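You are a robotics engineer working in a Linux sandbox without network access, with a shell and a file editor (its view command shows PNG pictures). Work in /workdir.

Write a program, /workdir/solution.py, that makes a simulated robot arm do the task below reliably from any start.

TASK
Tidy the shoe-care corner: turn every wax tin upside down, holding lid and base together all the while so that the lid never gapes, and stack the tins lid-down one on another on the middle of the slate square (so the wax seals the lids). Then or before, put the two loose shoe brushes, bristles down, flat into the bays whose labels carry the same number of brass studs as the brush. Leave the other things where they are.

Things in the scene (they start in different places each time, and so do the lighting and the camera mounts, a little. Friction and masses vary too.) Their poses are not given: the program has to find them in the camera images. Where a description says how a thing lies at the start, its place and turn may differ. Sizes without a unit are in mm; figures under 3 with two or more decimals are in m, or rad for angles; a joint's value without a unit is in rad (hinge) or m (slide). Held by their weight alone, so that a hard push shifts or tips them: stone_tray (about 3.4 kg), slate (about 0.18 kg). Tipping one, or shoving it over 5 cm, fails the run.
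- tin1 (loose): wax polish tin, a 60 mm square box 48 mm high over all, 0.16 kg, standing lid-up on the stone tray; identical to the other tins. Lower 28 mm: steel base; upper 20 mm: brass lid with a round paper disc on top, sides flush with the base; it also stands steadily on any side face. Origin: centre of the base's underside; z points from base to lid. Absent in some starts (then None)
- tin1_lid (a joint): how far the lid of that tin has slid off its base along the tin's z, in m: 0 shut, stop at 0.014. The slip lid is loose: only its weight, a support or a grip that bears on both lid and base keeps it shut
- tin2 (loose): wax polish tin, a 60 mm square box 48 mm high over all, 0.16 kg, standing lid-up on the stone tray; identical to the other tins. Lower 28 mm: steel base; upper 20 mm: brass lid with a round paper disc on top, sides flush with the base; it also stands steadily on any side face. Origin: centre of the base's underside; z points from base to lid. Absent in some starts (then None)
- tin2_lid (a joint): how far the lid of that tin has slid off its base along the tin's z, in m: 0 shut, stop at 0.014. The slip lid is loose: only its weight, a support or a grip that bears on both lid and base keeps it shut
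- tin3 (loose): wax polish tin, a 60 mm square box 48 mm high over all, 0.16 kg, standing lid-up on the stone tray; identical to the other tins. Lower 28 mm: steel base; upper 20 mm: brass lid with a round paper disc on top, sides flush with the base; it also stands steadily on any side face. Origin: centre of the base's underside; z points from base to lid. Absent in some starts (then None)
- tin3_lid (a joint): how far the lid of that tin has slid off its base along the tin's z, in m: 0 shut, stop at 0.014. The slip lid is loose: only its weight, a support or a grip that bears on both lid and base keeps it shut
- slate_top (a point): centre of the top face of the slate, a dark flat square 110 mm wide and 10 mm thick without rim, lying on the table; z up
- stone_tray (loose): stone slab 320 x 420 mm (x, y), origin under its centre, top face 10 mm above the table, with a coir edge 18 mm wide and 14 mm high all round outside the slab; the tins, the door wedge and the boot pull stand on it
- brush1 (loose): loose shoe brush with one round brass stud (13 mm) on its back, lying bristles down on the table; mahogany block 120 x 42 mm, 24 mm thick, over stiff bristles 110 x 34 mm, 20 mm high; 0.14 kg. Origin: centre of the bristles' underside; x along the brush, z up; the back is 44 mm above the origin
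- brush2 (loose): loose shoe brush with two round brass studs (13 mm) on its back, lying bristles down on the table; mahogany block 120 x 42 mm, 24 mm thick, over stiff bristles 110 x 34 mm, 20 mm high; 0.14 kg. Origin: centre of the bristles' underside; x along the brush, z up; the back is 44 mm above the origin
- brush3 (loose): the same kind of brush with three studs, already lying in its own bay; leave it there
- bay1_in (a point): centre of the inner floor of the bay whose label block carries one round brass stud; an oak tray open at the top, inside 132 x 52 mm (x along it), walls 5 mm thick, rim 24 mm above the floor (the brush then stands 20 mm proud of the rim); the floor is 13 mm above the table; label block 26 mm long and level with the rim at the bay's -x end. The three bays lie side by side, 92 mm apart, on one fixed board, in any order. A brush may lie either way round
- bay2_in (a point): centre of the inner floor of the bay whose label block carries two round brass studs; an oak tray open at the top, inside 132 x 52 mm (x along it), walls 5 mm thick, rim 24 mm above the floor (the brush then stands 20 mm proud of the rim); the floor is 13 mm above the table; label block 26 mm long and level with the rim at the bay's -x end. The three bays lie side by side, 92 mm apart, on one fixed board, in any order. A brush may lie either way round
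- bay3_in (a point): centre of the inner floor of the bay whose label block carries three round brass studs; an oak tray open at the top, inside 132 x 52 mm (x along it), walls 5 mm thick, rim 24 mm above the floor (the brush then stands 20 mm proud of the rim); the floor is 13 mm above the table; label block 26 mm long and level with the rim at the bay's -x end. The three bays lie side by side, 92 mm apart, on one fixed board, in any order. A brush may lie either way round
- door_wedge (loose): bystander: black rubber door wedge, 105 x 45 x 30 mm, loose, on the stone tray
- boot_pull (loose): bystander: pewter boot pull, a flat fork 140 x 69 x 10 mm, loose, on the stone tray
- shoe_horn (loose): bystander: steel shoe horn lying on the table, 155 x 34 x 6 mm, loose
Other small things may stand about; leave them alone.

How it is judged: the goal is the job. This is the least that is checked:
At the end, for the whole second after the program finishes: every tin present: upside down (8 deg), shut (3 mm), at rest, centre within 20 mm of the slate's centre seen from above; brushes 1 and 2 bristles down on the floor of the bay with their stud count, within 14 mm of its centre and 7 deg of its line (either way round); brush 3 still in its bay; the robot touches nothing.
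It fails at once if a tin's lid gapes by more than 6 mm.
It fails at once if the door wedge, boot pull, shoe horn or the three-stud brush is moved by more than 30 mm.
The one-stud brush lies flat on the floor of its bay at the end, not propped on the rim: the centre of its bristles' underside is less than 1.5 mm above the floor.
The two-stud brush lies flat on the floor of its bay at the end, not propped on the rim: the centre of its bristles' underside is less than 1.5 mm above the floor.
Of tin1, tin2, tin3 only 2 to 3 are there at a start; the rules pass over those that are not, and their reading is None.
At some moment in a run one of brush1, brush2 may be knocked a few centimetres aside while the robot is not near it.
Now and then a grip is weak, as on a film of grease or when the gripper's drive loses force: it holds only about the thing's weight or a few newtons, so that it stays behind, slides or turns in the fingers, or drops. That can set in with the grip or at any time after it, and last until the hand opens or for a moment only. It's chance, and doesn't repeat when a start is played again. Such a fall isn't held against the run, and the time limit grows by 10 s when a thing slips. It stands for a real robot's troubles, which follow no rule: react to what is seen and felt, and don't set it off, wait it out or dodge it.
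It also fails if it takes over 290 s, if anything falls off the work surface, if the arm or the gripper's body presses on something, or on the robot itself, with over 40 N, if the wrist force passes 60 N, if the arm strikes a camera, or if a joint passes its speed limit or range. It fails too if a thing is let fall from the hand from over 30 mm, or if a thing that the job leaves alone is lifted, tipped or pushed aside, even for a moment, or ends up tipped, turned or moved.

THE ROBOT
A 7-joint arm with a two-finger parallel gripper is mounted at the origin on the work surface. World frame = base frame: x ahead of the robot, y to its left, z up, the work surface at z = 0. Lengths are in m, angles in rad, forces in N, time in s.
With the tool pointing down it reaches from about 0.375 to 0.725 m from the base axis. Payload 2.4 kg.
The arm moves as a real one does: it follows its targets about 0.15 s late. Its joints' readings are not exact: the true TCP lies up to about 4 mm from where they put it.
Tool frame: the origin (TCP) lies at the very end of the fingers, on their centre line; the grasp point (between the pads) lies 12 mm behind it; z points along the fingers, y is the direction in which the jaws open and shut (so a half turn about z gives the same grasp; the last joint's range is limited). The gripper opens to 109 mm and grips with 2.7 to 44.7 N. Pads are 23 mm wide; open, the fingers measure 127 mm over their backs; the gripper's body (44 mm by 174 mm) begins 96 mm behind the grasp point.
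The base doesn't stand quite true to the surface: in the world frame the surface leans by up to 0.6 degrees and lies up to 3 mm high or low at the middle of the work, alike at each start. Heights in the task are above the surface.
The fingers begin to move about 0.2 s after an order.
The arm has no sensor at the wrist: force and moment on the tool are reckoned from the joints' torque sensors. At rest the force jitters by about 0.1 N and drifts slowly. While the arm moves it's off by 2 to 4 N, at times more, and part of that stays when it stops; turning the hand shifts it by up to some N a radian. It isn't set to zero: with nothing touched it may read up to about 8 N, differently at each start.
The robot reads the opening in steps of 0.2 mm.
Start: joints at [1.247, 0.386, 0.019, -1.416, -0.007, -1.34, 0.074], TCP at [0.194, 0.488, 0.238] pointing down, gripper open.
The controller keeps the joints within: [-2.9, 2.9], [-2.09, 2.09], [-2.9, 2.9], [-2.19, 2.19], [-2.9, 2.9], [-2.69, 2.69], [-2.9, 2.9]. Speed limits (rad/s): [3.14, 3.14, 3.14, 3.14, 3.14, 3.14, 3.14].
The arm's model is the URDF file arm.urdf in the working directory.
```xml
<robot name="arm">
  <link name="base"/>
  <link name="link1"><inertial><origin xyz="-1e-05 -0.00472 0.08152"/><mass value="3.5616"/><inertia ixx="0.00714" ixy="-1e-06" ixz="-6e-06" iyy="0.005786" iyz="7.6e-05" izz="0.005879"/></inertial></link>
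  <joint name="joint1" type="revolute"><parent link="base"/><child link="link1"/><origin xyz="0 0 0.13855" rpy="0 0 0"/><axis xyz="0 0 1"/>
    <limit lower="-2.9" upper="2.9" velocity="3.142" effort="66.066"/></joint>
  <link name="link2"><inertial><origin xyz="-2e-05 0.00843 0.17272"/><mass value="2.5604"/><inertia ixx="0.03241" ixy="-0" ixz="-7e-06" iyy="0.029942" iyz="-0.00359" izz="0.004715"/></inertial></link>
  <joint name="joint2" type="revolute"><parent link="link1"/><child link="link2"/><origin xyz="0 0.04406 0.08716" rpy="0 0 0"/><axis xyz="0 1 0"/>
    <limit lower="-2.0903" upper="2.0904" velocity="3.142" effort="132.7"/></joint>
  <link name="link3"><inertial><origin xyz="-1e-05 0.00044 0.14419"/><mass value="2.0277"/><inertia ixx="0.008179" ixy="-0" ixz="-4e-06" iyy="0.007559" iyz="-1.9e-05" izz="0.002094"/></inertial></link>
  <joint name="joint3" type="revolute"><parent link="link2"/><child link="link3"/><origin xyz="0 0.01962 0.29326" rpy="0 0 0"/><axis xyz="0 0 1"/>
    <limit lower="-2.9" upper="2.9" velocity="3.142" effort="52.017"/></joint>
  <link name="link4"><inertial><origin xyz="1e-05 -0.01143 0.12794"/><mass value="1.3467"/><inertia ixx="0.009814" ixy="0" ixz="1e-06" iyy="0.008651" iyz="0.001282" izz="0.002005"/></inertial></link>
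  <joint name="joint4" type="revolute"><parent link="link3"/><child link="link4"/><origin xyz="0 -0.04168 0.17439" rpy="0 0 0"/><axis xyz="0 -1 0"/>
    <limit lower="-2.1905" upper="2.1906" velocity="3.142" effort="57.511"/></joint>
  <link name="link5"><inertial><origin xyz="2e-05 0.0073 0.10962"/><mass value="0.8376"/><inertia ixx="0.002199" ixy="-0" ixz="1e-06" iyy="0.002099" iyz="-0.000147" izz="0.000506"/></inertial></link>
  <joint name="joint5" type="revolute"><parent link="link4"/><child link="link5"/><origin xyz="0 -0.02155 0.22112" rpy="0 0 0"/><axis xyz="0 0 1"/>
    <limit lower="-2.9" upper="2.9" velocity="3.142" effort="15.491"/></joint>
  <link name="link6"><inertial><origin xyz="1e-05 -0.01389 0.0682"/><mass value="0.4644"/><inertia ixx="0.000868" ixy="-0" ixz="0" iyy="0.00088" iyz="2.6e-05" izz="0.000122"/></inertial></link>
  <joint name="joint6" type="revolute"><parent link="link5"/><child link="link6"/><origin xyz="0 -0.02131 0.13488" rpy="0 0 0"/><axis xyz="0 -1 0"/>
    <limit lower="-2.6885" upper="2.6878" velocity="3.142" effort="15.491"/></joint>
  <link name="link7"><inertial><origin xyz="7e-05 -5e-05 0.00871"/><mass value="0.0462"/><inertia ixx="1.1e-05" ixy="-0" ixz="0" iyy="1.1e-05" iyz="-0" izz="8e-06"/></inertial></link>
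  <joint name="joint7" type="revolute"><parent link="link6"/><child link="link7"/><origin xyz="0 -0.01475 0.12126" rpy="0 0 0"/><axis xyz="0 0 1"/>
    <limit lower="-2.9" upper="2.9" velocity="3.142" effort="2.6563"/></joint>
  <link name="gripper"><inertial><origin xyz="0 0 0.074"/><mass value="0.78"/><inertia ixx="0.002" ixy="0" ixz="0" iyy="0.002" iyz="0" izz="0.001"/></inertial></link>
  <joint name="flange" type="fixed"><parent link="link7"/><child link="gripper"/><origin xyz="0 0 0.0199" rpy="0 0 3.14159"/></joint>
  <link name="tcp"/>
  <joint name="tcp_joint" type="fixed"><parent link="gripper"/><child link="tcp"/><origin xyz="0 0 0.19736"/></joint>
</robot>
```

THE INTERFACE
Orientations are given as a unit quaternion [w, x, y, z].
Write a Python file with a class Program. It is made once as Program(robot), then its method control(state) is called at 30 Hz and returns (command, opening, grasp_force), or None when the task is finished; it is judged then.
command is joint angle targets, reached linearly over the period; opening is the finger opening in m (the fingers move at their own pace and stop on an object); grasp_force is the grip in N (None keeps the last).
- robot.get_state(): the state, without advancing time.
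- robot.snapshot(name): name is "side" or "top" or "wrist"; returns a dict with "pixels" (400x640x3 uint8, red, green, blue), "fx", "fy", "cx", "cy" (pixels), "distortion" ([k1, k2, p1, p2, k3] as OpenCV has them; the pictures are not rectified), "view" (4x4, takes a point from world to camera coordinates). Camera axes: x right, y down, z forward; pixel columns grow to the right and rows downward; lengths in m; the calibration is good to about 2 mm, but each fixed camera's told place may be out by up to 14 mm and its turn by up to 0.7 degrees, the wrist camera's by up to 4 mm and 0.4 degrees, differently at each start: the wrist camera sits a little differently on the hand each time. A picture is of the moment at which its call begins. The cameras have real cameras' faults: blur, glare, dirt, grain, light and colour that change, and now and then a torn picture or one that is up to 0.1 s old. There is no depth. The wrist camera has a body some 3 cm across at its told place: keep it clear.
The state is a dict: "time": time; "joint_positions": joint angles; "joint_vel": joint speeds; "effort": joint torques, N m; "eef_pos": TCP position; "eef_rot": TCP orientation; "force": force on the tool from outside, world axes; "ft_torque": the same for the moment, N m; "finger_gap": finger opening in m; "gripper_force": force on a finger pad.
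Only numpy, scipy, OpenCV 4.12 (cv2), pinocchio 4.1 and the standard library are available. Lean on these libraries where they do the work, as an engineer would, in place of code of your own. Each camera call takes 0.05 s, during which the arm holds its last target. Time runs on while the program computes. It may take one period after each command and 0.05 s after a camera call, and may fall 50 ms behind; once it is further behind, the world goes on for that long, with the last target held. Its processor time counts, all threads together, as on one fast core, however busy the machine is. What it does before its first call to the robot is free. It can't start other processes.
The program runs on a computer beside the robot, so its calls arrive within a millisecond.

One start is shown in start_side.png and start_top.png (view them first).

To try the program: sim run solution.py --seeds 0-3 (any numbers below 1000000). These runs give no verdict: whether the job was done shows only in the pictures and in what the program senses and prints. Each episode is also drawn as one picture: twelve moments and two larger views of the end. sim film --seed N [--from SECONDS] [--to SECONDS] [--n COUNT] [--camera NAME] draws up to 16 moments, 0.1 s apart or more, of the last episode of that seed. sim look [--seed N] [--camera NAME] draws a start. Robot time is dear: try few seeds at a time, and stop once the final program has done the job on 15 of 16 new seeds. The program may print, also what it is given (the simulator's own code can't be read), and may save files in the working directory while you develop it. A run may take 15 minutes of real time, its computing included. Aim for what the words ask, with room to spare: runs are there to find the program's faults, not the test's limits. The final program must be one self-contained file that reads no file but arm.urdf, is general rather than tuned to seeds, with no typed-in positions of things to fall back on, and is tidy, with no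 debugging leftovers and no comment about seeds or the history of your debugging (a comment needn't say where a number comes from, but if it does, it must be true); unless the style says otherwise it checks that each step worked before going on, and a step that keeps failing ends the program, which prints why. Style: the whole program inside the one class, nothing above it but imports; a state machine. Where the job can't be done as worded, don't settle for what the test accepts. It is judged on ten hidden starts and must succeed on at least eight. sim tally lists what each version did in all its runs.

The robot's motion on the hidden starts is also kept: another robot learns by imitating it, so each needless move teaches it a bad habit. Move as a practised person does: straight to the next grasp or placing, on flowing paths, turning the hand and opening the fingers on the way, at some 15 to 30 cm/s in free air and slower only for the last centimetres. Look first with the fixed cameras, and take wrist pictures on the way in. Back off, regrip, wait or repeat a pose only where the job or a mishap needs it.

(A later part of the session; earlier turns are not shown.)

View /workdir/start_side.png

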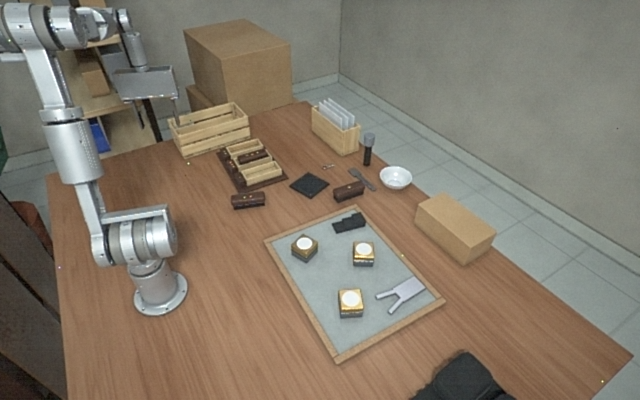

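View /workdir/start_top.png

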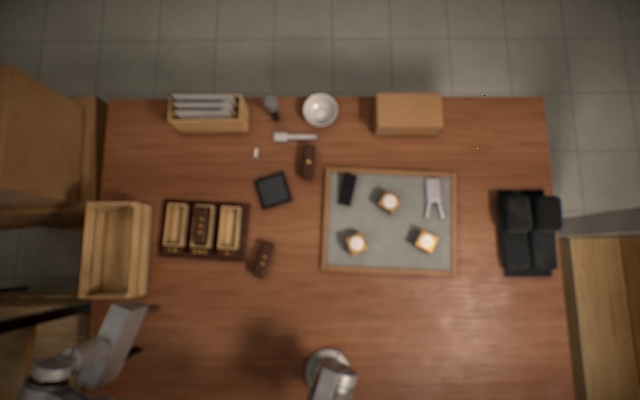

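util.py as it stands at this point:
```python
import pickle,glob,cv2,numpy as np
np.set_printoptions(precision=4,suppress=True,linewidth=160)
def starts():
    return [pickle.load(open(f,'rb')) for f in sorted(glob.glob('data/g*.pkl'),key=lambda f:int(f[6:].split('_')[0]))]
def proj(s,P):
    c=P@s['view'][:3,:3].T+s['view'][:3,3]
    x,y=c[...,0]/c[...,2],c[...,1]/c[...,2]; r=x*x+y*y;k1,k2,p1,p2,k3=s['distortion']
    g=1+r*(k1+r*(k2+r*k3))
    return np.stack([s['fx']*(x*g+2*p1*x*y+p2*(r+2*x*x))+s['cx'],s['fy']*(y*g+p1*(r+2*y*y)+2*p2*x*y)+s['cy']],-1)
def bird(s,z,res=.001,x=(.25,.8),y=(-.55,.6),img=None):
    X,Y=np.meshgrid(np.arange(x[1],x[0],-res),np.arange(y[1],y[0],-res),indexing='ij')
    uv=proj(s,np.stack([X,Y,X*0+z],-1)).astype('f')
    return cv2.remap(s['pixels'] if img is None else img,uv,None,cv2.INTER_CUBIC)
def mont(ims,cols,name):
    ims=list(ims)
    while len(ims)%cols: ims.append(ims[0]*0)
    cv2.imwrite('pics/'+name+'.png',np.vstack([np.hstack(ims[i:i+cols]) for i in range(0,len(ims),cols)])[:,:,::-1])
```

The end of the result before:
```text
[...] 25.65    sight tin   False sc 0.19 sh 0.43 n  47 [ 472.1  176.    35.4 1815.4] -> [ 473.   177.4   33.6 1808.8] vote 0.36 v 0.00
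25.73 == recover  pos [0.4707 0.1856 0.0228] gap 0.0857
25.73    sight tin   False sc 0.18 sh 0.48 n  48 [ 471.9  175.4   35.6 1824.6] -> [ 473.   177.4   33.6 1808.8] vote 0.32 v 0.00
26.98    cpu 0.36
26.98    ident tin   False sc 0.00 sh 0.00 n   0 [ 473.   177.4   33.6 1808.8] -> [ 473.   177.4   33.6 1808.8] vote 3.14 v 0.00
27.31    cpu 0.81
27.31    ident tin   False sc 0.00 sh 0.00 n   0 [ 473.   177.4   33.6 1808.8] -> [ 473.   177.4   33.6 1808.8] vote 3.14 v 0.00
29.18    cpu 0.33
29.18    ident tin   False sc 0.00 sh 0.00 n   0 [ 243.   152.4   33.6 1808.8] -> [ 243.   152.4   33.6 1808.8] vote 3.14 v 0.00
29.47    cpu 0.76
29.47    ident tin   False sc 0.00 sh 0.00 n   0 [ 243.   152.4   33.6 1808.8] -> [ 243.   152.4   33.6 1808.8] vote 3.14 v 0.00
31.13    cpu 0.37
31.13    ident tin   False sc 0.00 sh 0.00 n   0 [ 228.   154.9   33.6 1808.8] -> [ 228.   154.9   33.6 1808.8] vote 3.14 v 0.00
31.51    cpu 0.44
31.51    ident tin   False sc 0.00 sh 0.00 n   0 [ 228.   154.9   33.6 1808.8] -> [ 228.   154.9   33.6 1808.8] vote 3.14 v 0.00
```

View /workdir/pics/a.png

```bash
cd /workdir; cat > lg.py <<'E'
import sys
from util import *
R=pickle.load(open(glob.glob('rec/%s_*.pkl'%sys.argv[1])[0],'rb'))
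for l in R['L'][::int(sys.argv[4]) if len(sys.argv)>4 else 1]:
    st=l[1]
    if float(sys.argv[2])<=st['time']<=float(sys.argv[3]): print('%.2f %-8s'%(st['time'],l[0]),(l[2]*[1e3,1e3,1e3,57.3,57.3]).round(1),(st['eef_pos']*1e3).round(1),st['force'].round(1),'%.1f %.1f'%(st['finger_gap']*1e3,st['gripper_force']))
E
python3 lg.py 4 10.9 13.6; python3 lg.py 4 19.3 20; python3 lg.py 4 24.6 25.5;  python3 -c "
from util import *
R=pickle.load(open(glob.glob('rec/4_*')[0],'rb'))
ims=[]
for n in R['N']:
  if n[0]!='job' and any(abs(n[1]-t)<.03 for t in (8.42,13.52,21.62,25.57,26.98,3.48)) and n[2]!='board':
    im=cv2.imdecode(R['shots'][n[9]][2]['pixels'],1)
    for u in n[5][1] if n[5] else []: cv2.circle(im,(int(u[0]+.5),int(u[1]+.5)),1,(0,255,0),-1)
    ims.append(im)
mont(ims,3,'b')"
```

View /workdir/pics/b.png

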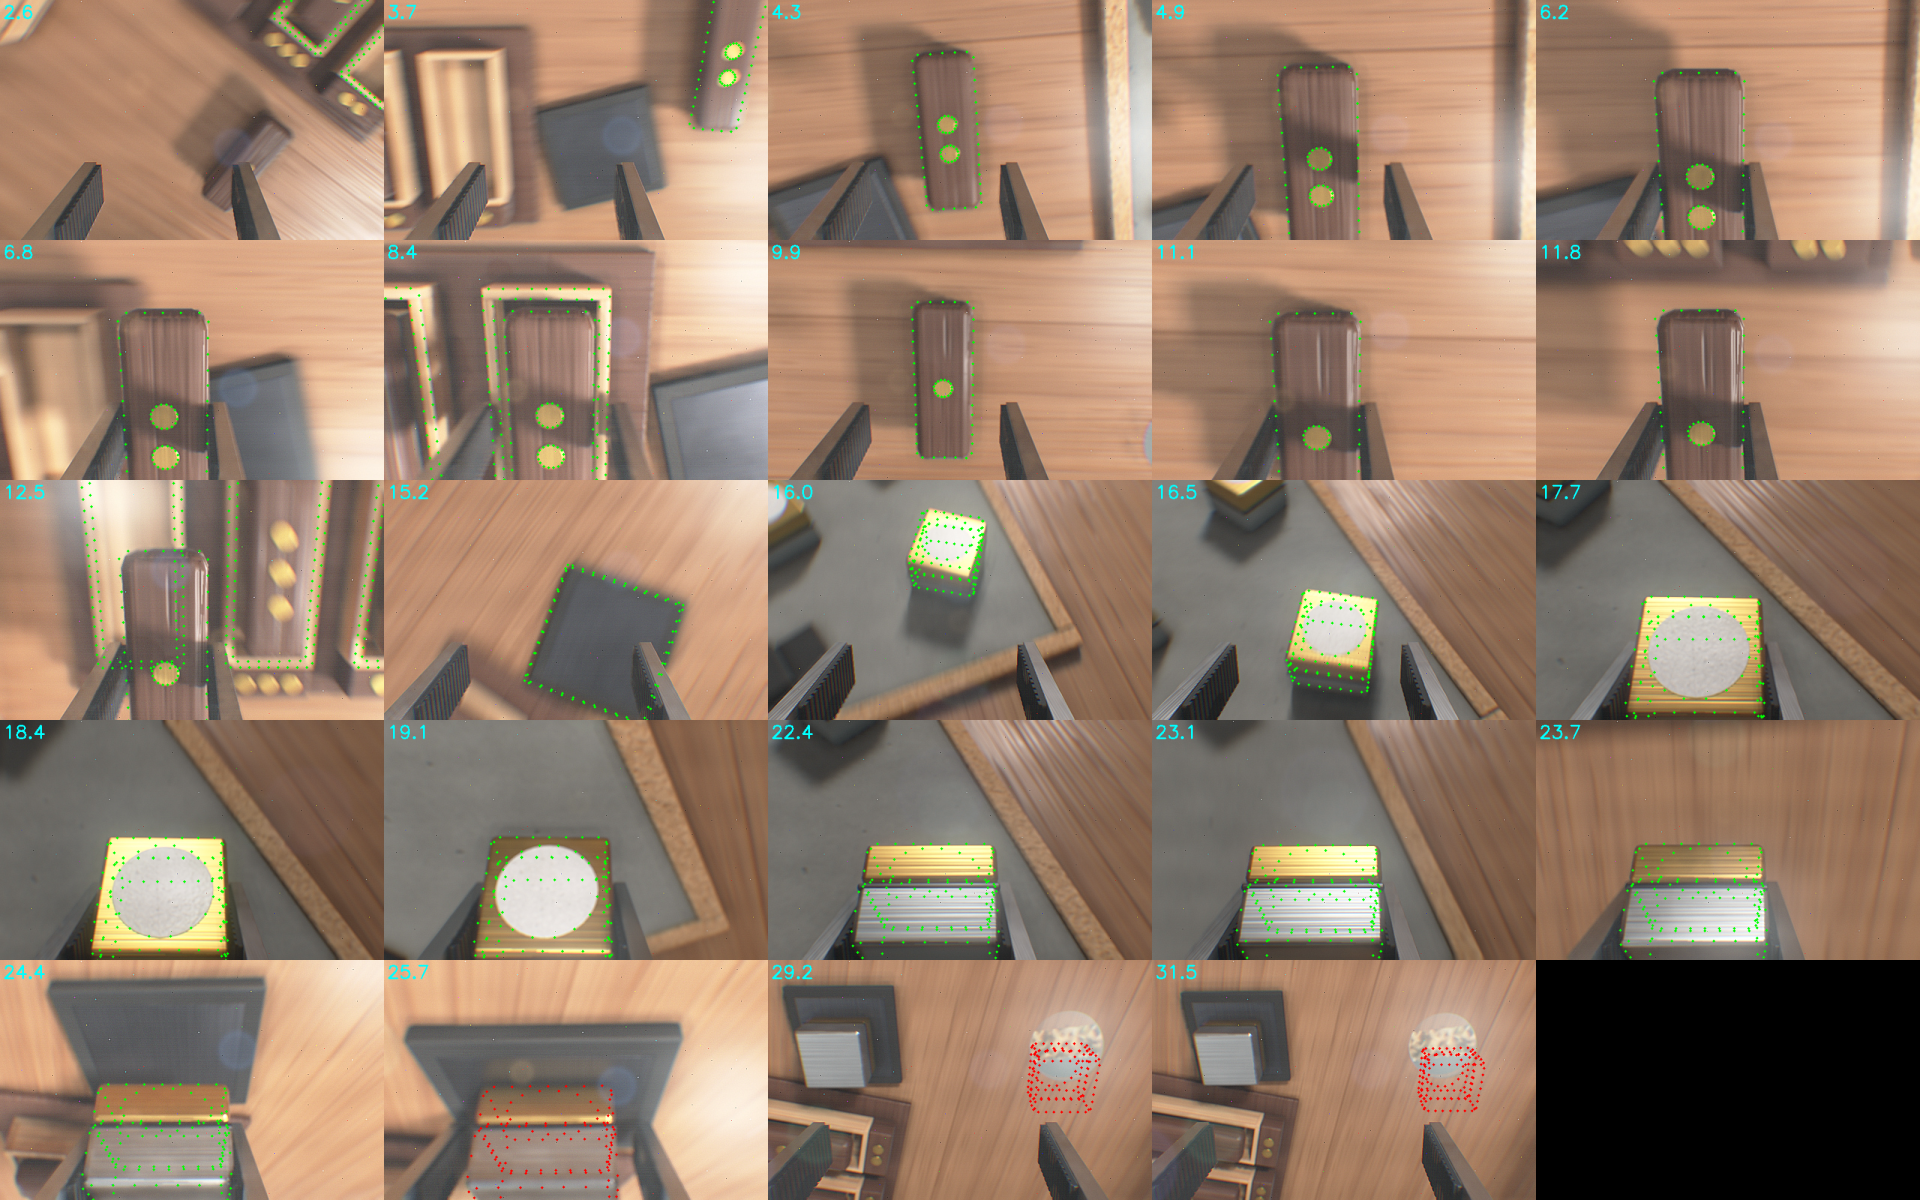

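```text
10.90 grasp    [293.4 340.7  29.6   1.1   0. ] [294.  340.3  30. ] [-3.5 -2.5 -1.4] 66.3 0.0
10.93 grasp    [293.4 340.7  29.6   1.1   0. ] [294.  340.4  29.9] [-3.7 -2.5 -1.5] 63.1 0.0
10.97 grasp    [293.4 340.7  29.6   1.1   0. ] [294.  340.3  29.8] [-3.5 -2.5 -1.5] 58.9 0.0
11.00 grasp    [293.4 340.7  29.6   1.1   0. ] [294.  340.4  29.8] [-3.5 -2.5 -1.5] 54.3 0.0
11.03 grasp    [293.4 340.7  29.6   1.1   0. ] [293.9 340.4  29.7] [-3.4 -2.5 -1.5] 49.7 0.0
11.07 grasp    [293.4 340.7  29.6   1.1   0. ] [293.8 340.5  29.7] [-3.5 -2.5 -1.7] 44.9 0.0
11.10 grasp    [293.4 340.7  29.6   1.1   0. ] [293.8 340.5  29.7] [-3.3 -2.6 -1.4] 41.8 35.0
11.13 carry    [293.4 340.7  31.    1.1   0. ] [293.8 340.5  29.7] [-3.5 -2.7 -1.3] 41.8 35.0
11.22 carry    [293.4 340.7  33.1   1.1   0. ] [293.8 340.5  29.7] [-3.3 -2.8 -1.2] 41.8 35.0
11.25 carry    [293.4 340.7  36.    1.1   0. ] [293.8 340.6  29.7] [-3.2 -2.7 -1.4] 41.8 35.0
11.28 carry    [293.4 340.7  39.7   1.1   0. ] [293.7 340.6  29.7] [-2.8 -2.3 -1.6] 41.8 35.0
11.32 carry    [293.5 340.7  44.1   1.1   0. ] [293.2 340.1  29.7] [-2.8 -1.7 -2.7] 41.8 35.0
11.35 carry    [294.  341.1  49.    1.1   0. ] [292.3 339.   30.2] [-3.6 -2.3 -4.4] 41.8 35.0
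11.38 carry    [296.4 342.8  58.6   1.1   0. ] [291.4 337.8  31.7] [-3.5 -2.9 -5.3] 41.8 35.0
11.42 carry    [300.5 345.6  68.9   1.1   0. ] [290.8 337.   34.3] [-4.2 -4.  -3.7] 42.0 13.9
11.50 carry    [303.6 347.8  74.8   1.1   0. ] [292.2 339.   44.9] [-3.4 -3.2 -3.4] 41.8 35.0
11.53 carry    [307.2 350.3  80.4   1.1   0. ] [293.2 340.4  49.2] [-3.6 -3.2 -4.6] 41.8 35.0
11.57 carry    [311.3 353.2  85.7   1.1   0. ] [294.3 341.7  53.9] [-3.7 -3.6 -4.9] 41.8 35.0
11.60 carry    [319.6 359.   93.8   1.    0. ] [295.5 343.   59.2] [-3.8 -3.8 -4. ] 41.8 35.0
11.63 carry    [329.3 365.7  99.9   1.    0. ] [297.1 344.8  64.7] [-4.1 -4.3 -4.2] 41.8 35.0
11.72 carry    [335.3 369.9 102.2   1.    0. ] [305.7 352.8  78.8] [-3.2 -4.4 -3.2] 41.8 35.0
11.75 carry    [341.7 374.4 103.7   1.    0. ] [310.4 356.4  83.6] [-4.3 -2.1 -5.6] 41.8 35.0
11.78 carry    [348.4 379.1 104.2   1.    0. ] [314.3 358.5  88.7] [-4.4 -3.7 -3.7] 41.8 35.0
11.82 carry    [360.7 387.7 104.2   1.    0. ] [318.6 361.5  92.9] [-5.4 -4.1 -3.7] 41.8 35.0
11.85 carry    [373.7 396.7 104.2   1.    0. ] [324.1 365.9  96.4] [-4.7 -3.7 -3.8] 41.8 35.0
11.93 carry    [381.3 402.  104.2   0.9   0. ] [340.9 378.5 101.8] [-4.1 -4.4 -3.5] 41.8 35.0
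11.97 carry    [388.9 407.4 104.2   0.9   0. ] [347.7 382.8 102.9] [-3.  -4.3 -3.7] 41.8 35.0
12.00 carry    [396.7 412.7 104.2   0.9   0. ] [353.2 385.7 103.8] [-4.7 -5.1 -2.6] 41.8 35.0
12.03 carry    [410.1 422.1 104.2   0.9   0. ] [360.  390.2 103.9] [-4.4 -4.7 -4.2] 41.8 35.0
12.07 carry    [423.3 431.4 104.2   0.9   0. ] [367.6 395.6 104.2] [-4.2 -4.3 -4.3] 41.8 35.0
12.15 carry    [430.7 436.5 104.2   0.9   0. ] [388.  410.9 104.4] [-3.4 -1.9 -3. ] 41.8 35.0
12.18 carry    [437.9 441.5 104.2   0.9   0. ] [395.5 415.8 104.5] [-2.5 -1.9 -2.7] 41.8 35.0
12.22 carry    [444.8 446.4 104.2   0.8   0. ] [401.6 419.1 104.7] [-4.6 -3.9 -2.4] 41.8 35.0
12.25 carry    [456.3 454.4 104.2   0.8   0. ] [409.  424.2 104.5] [-2.9 -2.6 -4.1] 41.8 35.0
12.28 carry    [466.7 461.7 104.3   0.8   0. ] [417.1 429.8 104.5] [-3.  -2.8 -3.4] 41.8 35.0
12.37 carry    [472.1 465.4 104.1   0.8   0. ] [437.5 443.9 104.5] [-2.  -0.7 -2.4] 41.8 35.0
12.40 carry    [477.1 468.9 103.    0.8   0. ] [443.6 447.5 104.4] [-3.2 -3.5 -3.1] 41.8 35.0
12.43 carry    [481.6 472.1 101.2   0.8   0. ] [448.6 451.  104.5] [-4.3 -3.7 -2.4] 41.8 35.0
12.47 carry    [488.4 476.9  96.    0.8   0. ] [454.5 455.2 104.3] [-4.5 -3.1 -2.4] 41.8 35.0
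12.50 carry    [493.5 480.5  88.9   0.8   0. ] [461.1 460.  104. ] [-4.2 -3.7 -2.2] 41.8 35.0
12.58 carry    [495.7 482.   84.3   0.8   0. ] [475.5 470.3 101. ] [-1.5 -2.4 -2.5] 41.8 35.0
12.62 carry    [497.4 483.2  79.4   0.8   0. ] [479.2 472.7  99. ] [-3.3 -3.2 -2.8] 41.8 35.0
12.65 carry    [498.5 484.   74.5   0.8   0. ] [482.6 474.9  96.6] [-3.7 -3.6 -1.7] 41.8 35.0
12.68 carry    [499.  484.3  69.6   0.8   0. ] [486.2 477.6  93.3] [-3.5 -3.6 -1.9] 41.8 35.0
12.72 carry    [499.  484.3  65.    0.8   0. ] [489.3 479.8  89.5] [-2.5 -2.6 -1.8] 41.8 35.0
12.75 carry    [499.  484.3  60.7   0.8   0. ] [491.4 481.1  85.1] [-3.4 -3.4 -2.4] 41.8 35.0
12.78 carry    [499.  484.3  57.    0.8   0. ] [493.2 482.3  80.5] [-3.7 -3.1 -2.7] 41.8 35.0
12.82 carry    [499.  484.3  53.8   0.8   0. ] [494.6 483.2  75.8] [-4.3 -3.4 -2.5] 41.8 35.0
12.85 carry    [499.  484.3  51.2   0.8   0. ] [495.6 483.7  71.2] [-4.3 -3.9 -3.6] 41.8 35.0
12.88 carry    [499.  484.3  49.4   0.8   0. ] [496.7 484.4  67.3] [-3.5 -3.9 -2.7] 41.8 35.0
12.92 carry    [499.  484.3  48.4   0.8   0. ] [497.9 485.3  63.7] [-3.  -3.6 -2. ] 41.8 35.0
12.95 carry    [499.  484.3  47.8   0.8   0. ] [498.4 485.5  60.3] [-3.8 -3.7 -1.9] 41.8 35.0
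12.98 carry    [499.  484.3  47.2   0.8   0. ] [498.5 485.5  57.1] [-3.8 -3.8 -2.7] 41.8 35.0
13.02 carry    [499.  484.3  46.6   0.8   0. ] [498.6 485.3  54.5] [-3.3 -4.1 -3.1] 41.8 35.0
13.05 carry    [499.  484.3  46.    0.8   0. ] [498.7 485.2  52.4] [-3.6 -3.8 -2.9] 41.8 35.0
13.08 carry    [499.  484.3  45.4   0.8   0. ] [498.8 485.1  50.8] [-3.4 -3.6 -2.8] 41.8 35.0
13.12 carry    [499.  484.3  44.8   0.8   0. ] [498.9 485.   49.6] [-3.4 -3.8 -2.6] 41.8 35.0
13.15 release  [499.  484.3  48.7   0.8   0. ] [499.  484.9  48.7] [-3.8 -3.5  3.7] 41.8 35.0
13.18 release  [499.  484.3  48.7   0.8   0. ] [499.  484.9  48.7] [-3.9 -3.6  3.4] 41.8 35.0
13.22 release  [499.  484.3  48.7   0.8   0. ] [499.  484.9  48.7] [-3.9 -3.9  3.4] 41.8 35.0
13.25 release  [499.  484.3  48.7   0.8   0. ] [499.  484.9  48.7] [-3.9 -4.1  2.9] 41.8 35.0
13.28 release  [499.  484.3  48.7   0.8   0. ] [499.  485.   48.7] [-3.6 -4.   3. ] 41.8 35.0
13.32 release  [499.  484.3  48.7   0.8   0. ] [499.  485.   48.7] [-3.8 -3.9  2.8] 41.8 35.0
13.35 release  [499.  484.3  48.7   0.8   0. ] [499.  484.9  48.7] [-4.  -3.8  2.9] 41.8 35.0
13.38 release  [499.  484.3  48.7   0.8   0. ] [499.1 484.9  48.5] [-3.4 -4.3 -1.1] 43.5 0.0
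13.42 release  [499.  484.3  48.7   0.8   0. ] [499.2 485.   48.3] [-3.9 -3.6 -1.8] 46.6 0.0
13.45 release  [499.  484.3  48.7   0.8   0. ] [499.4 485.   48.4] [-3.3 -3.5 -1.1] 50.8 0.0
13.48 release  [499.  484.3  48.7   0.8   0. ] [499.4 484.6  48.3] [-3.5 -3.9 -1.9] 55.4 0.0
13.52 approach [499.  484.3  50.1   0.8   0. ] [499.5 484.4  48.3] [-3.7 -3.9 -1.6] 60.0 0.0
13.60 approach [499.  484.3  52.2   0.8   0. ] [499.5 484.   48.3] [-3.8 -3.8 -1.8] 66.7 0.0
19.30 carry    [ 458.2 -160.9   42.2 -110.2  -38.6] [ 451.2 -166.7   45.1] [-4.9 -0.8 -3.9] 59.8 35.0
19.33 carry    [ 458.2 -160.8   40.9 -110.1  -39.3] [ 451.4 -166.6   44.2] [-5.  -0.6 -4. ] 59.8 35.0
19.37 carry    [ 458.3 -160.7   39.7 -110.1  -39.7] [ 451.5 -166.5   43.2] [-5.1 -0.5 -4.1] 59.8 35.0
19.40 carry    [ 458.3 -160.6   38.8 -110.   -39.9] [ 451.6 -166.3   42.1] [-5.2 -0.6 -4.4] 59.8 35.0
19.43 carry    [ 458.3 -160.6   38.  -110.   -40. ] [ 451.7 -166.1   40.9] [-5.4 -0.4 -4.2] 59.8 35.0
19.47 carry    [ 458.3 -160.6   37.5 -110.   -40. ] [ 451.8 -166.    39.8] [-5.3 -0.5 -3.5] 59.8 35.0
19.50 carry    [ 458.3 -160.6   36.9 -110.   -40. ] [ 451.8 -165.9   38.6] [-5.8 -1.1 -3.4] 59.8 35.0
19.53 carry    [ 458.3 -160.6   36.3 -110.   -40. ] [ 452.2 -165.6   37.8] [-5.7 -1.  -3.8] 59.8 35.0
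19.57 carry    [ 458.3 -160.6   35.7 -110.   -40. ] [ 452.9 -165.    37.3] [-5.7 -1.1 -3.7] 59.8 35.0
19.60 carry    [ 458.3 -160.6   35.1 -110.   -40. ] [ 453.8 -164.3   36.9] [-5.8 -0.8 -3.6] 59.8 35.0
19.63 carry    [ 458.3 -160.6   34.5 -110.   -40. ] [ 454.6 -163.6   36.6] [-5.9 -0.4 -3.3] 59.8 35.0
19.67 carry    [ 458.3 -160.6   33.9 -110.   -40. ] [ 455.3 -162.9   36.2] [-5.9 -0.4 -3.3] 59.8 35.0
19.70 carry    [ 458.3 -160.6   33.3 -110.   -40. ] [ 455.8 -162.3   35.9] [-5.8 -0.5 -3.4] 59.8 35.0
19.73 carry    [ 458.3 -160.6   32.7 -110.   -40. ] [ 456.1 -161.8   35.5] [-6.1 -0.5 -3.3] 59.8 35.0
19.77 carry    [ 458.3 -160.6   32.1 -110.   -40. ] [ 456.5 -161.3   35.1] [-6.1 -1.3 -2.5] 59.8 35.0
19.80 release  [ 458.3 -160.6   35.  -110.   -40. ] [ 456.8 -160.9   35. ] [-6.9 -1.1  1.2] 59.8 35.0
19.83 release  [ 458.3 -160.6   35.  -110.   -40. ] [ 457.2 -160.6   34.9] [-7.6 -1.3  3.5] 59.8 35.0
19.87 release  [ 458.3 -160.6   35.  -110.   -40. ] [ 457.5 -160.3   34.9] [-7.7 -1.4  4.8] 59.8 35.0
19.90 release  [ 458.3 -160.6   35.  -110.   -40. ] [ 457.6 -160.3   34.9] [-7.6 -1.1  3.1] 59.8 35.0
19.93 release  [ 458.3 -160.6   35.  -110.   -40. ] [ 457.7 -160.2   34.9] [-7.4 -0.9  3.1] 59.8 35.0
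19.97 release  [ 458.3 -160.6   35.  -110.   -40. ] [ 457.7 -160.2   34.9] [-7.8 -0.8  2.8] 59.8 35.0
20.00 release  [ 458.3 -160.6   35.  -110.   -40. ] [ 457.7 -160.2   34.9] [-7.8 -0.8  2.8] 59.8 35.0
24.60 carry    [470.9 185.4  34.2 -76.4 -40. ] [471.5 183.1  53.1] [-4.7 -2.1 -3.3] 59.8 34.9
24.63 carry    [470.9 185.4  31.7 -76.4 -40. ] [472.1 183.6  49.7] [-4.5 -2.  -3.1] 59.8 34.9
24.67 carry    [470.9 185.4  29.8 -76.4 -40. ] [472.1 183.9  46. ] [-5.1 -1.7 -2.3] 59.8 34.9
24.70 carry    [470.9 185.4  28.5 -76.4 -40. ] [471.9 184.1  42.5] [-5.3 -1.4 -2.4] 59.8 34.9
24.73 carry    [470.9 185.4  27.9 -76.4 -40. ] [471.8 184.3  39.2] [-4.7 -1.4 -2.7] 59.8 34.9
24.77 carry    [470.9 185.4  27.3 -76.4 -40. ] [471.6 184.3  36.2] [-4.8 -1.5 -2.8] 59.8 34.9
24.80 carry    [470.9 185.4  26.7 -76.4 -40. ] [471.5 184.4  33.7] [-5.6 -1.7 -2.6] 59.8 34.9
24.83 carry    [470.9 185.4  26.1 -76.4 -40. ] [471.3 184.5  31.7] [-5.9 -1.6 -3. ] 59.8 34.9
24.87 carry    [470.9 185.4  25.5 -76.4 -40. ] [471.3 184.6  30.3] [-5.8 -1.4 -2.9] 59.8 34.9
24.90 carry    [470.9 185.4  24.9 -76.4 -40. ] [471.2 184.8  29.1] [-5.9 -1.3 -2.8] 59.8 34.9
24.93 carry    [470.9 185.4  24.3 -76.4 -40. ] [471.2 184.9  28.2] [-6.4 -1.5 -2.9] 59.8 34.9
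24.97 carry    [470.9 185.4  23.7 -76.4 -40. ] [471.2 184.9  27.3] [-6.5 -1.6 -2.7] 59.8 34.9
25.00 carry    [470.9 185.4  23.1 -76.4 -40. ] [471.2 185.   26.6] [-6.4 -1.4 -3. ] 59.8 34.9
25.03 carry    [470.9 185.4  22.5 -76.4 -40. ] [471.2 185.1  25.9] [-6.3 -1.4 -3.1] 59.8 34.9
25.07 carry    [470.9 185.4  21.9 -76.4 -40. ] [471.2 185.1  25.3] [-6.5 -1.5 -3.1] 59.8 34.9
25.10 carry    [470.9 185.4  21.3 -76.4 -40. ] [471.2 185.1  24.7] [-6.5 -1.5 -3.2] 59.8 34.9
25.13 carry    [470.9 185.4  20.7 -76.4 -40. ] [471.1 185.2  24. ] [-6.5 -1.2 -3. ] 59.8 34.9
25.17 carry    [470.9 185.4  20.1 -76.4 -40. ] [471.1 185.2  23.5] [-6.5 -2.3  0.2] 59.8 34.9
25.20 release  [470.9 185.4  23.4 -76.4 -40. ] [471.1 185.3  23.4] [-7.  -3.3  3.7] 59.8 35.0
25.23 release  [470.9 185.4  23.4 -76.4 -40. ] [471.1 185.3  23.3] [-7.3 -4.5  7.4] 59.8 35.0
25.27 release  [470.9 185.4  23.4 -76.4 -40. ] [471.  185.3  23.3] [-7.1 -4.5  8. ] 59.8 35.0
25.30 release  [470.9 185.4  23.4 -76.4 -40. ] [471.1 185.3  23.3] [-7.2 -4.   7.3] 59.8 35.0
25.33 release  [470.9 185.4  23.4 -76.4 -40. ] [471.1 185.3  23.3] [-7.2 -3.8  7.2] 59.8 35.0
25.37 release  [470.9 185.4  23.4 -76.4 -40. ] [471.1 185.3  23.3] [-7.1 -3.8  7.3] 59.8 35.0
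25.40 release  [470.9 185.4  23.4 -76.4 -40. ] [471.1 185.3  23.3] [-7.  -3.7  7. ] 59.8 35.0
25.43 release  [470.9 185.4  23.4 -76.4 -40. ] [471.1 185.3  22.8] [-5.9 -2.2 -2.7] 61.4 0.0
25.47 release  [470.9 185.4  23.4 -76.4 -40. ] [471.  185.6  23.1] [-6.8 -1.4 -0.8] 64.8 0.0
25.50 release  [470.9 185.4  23.4 -76.4 -40. ] [471.  185.7  22.9] [-5.6 -1.5 -2.1] 69.0 0.0
```

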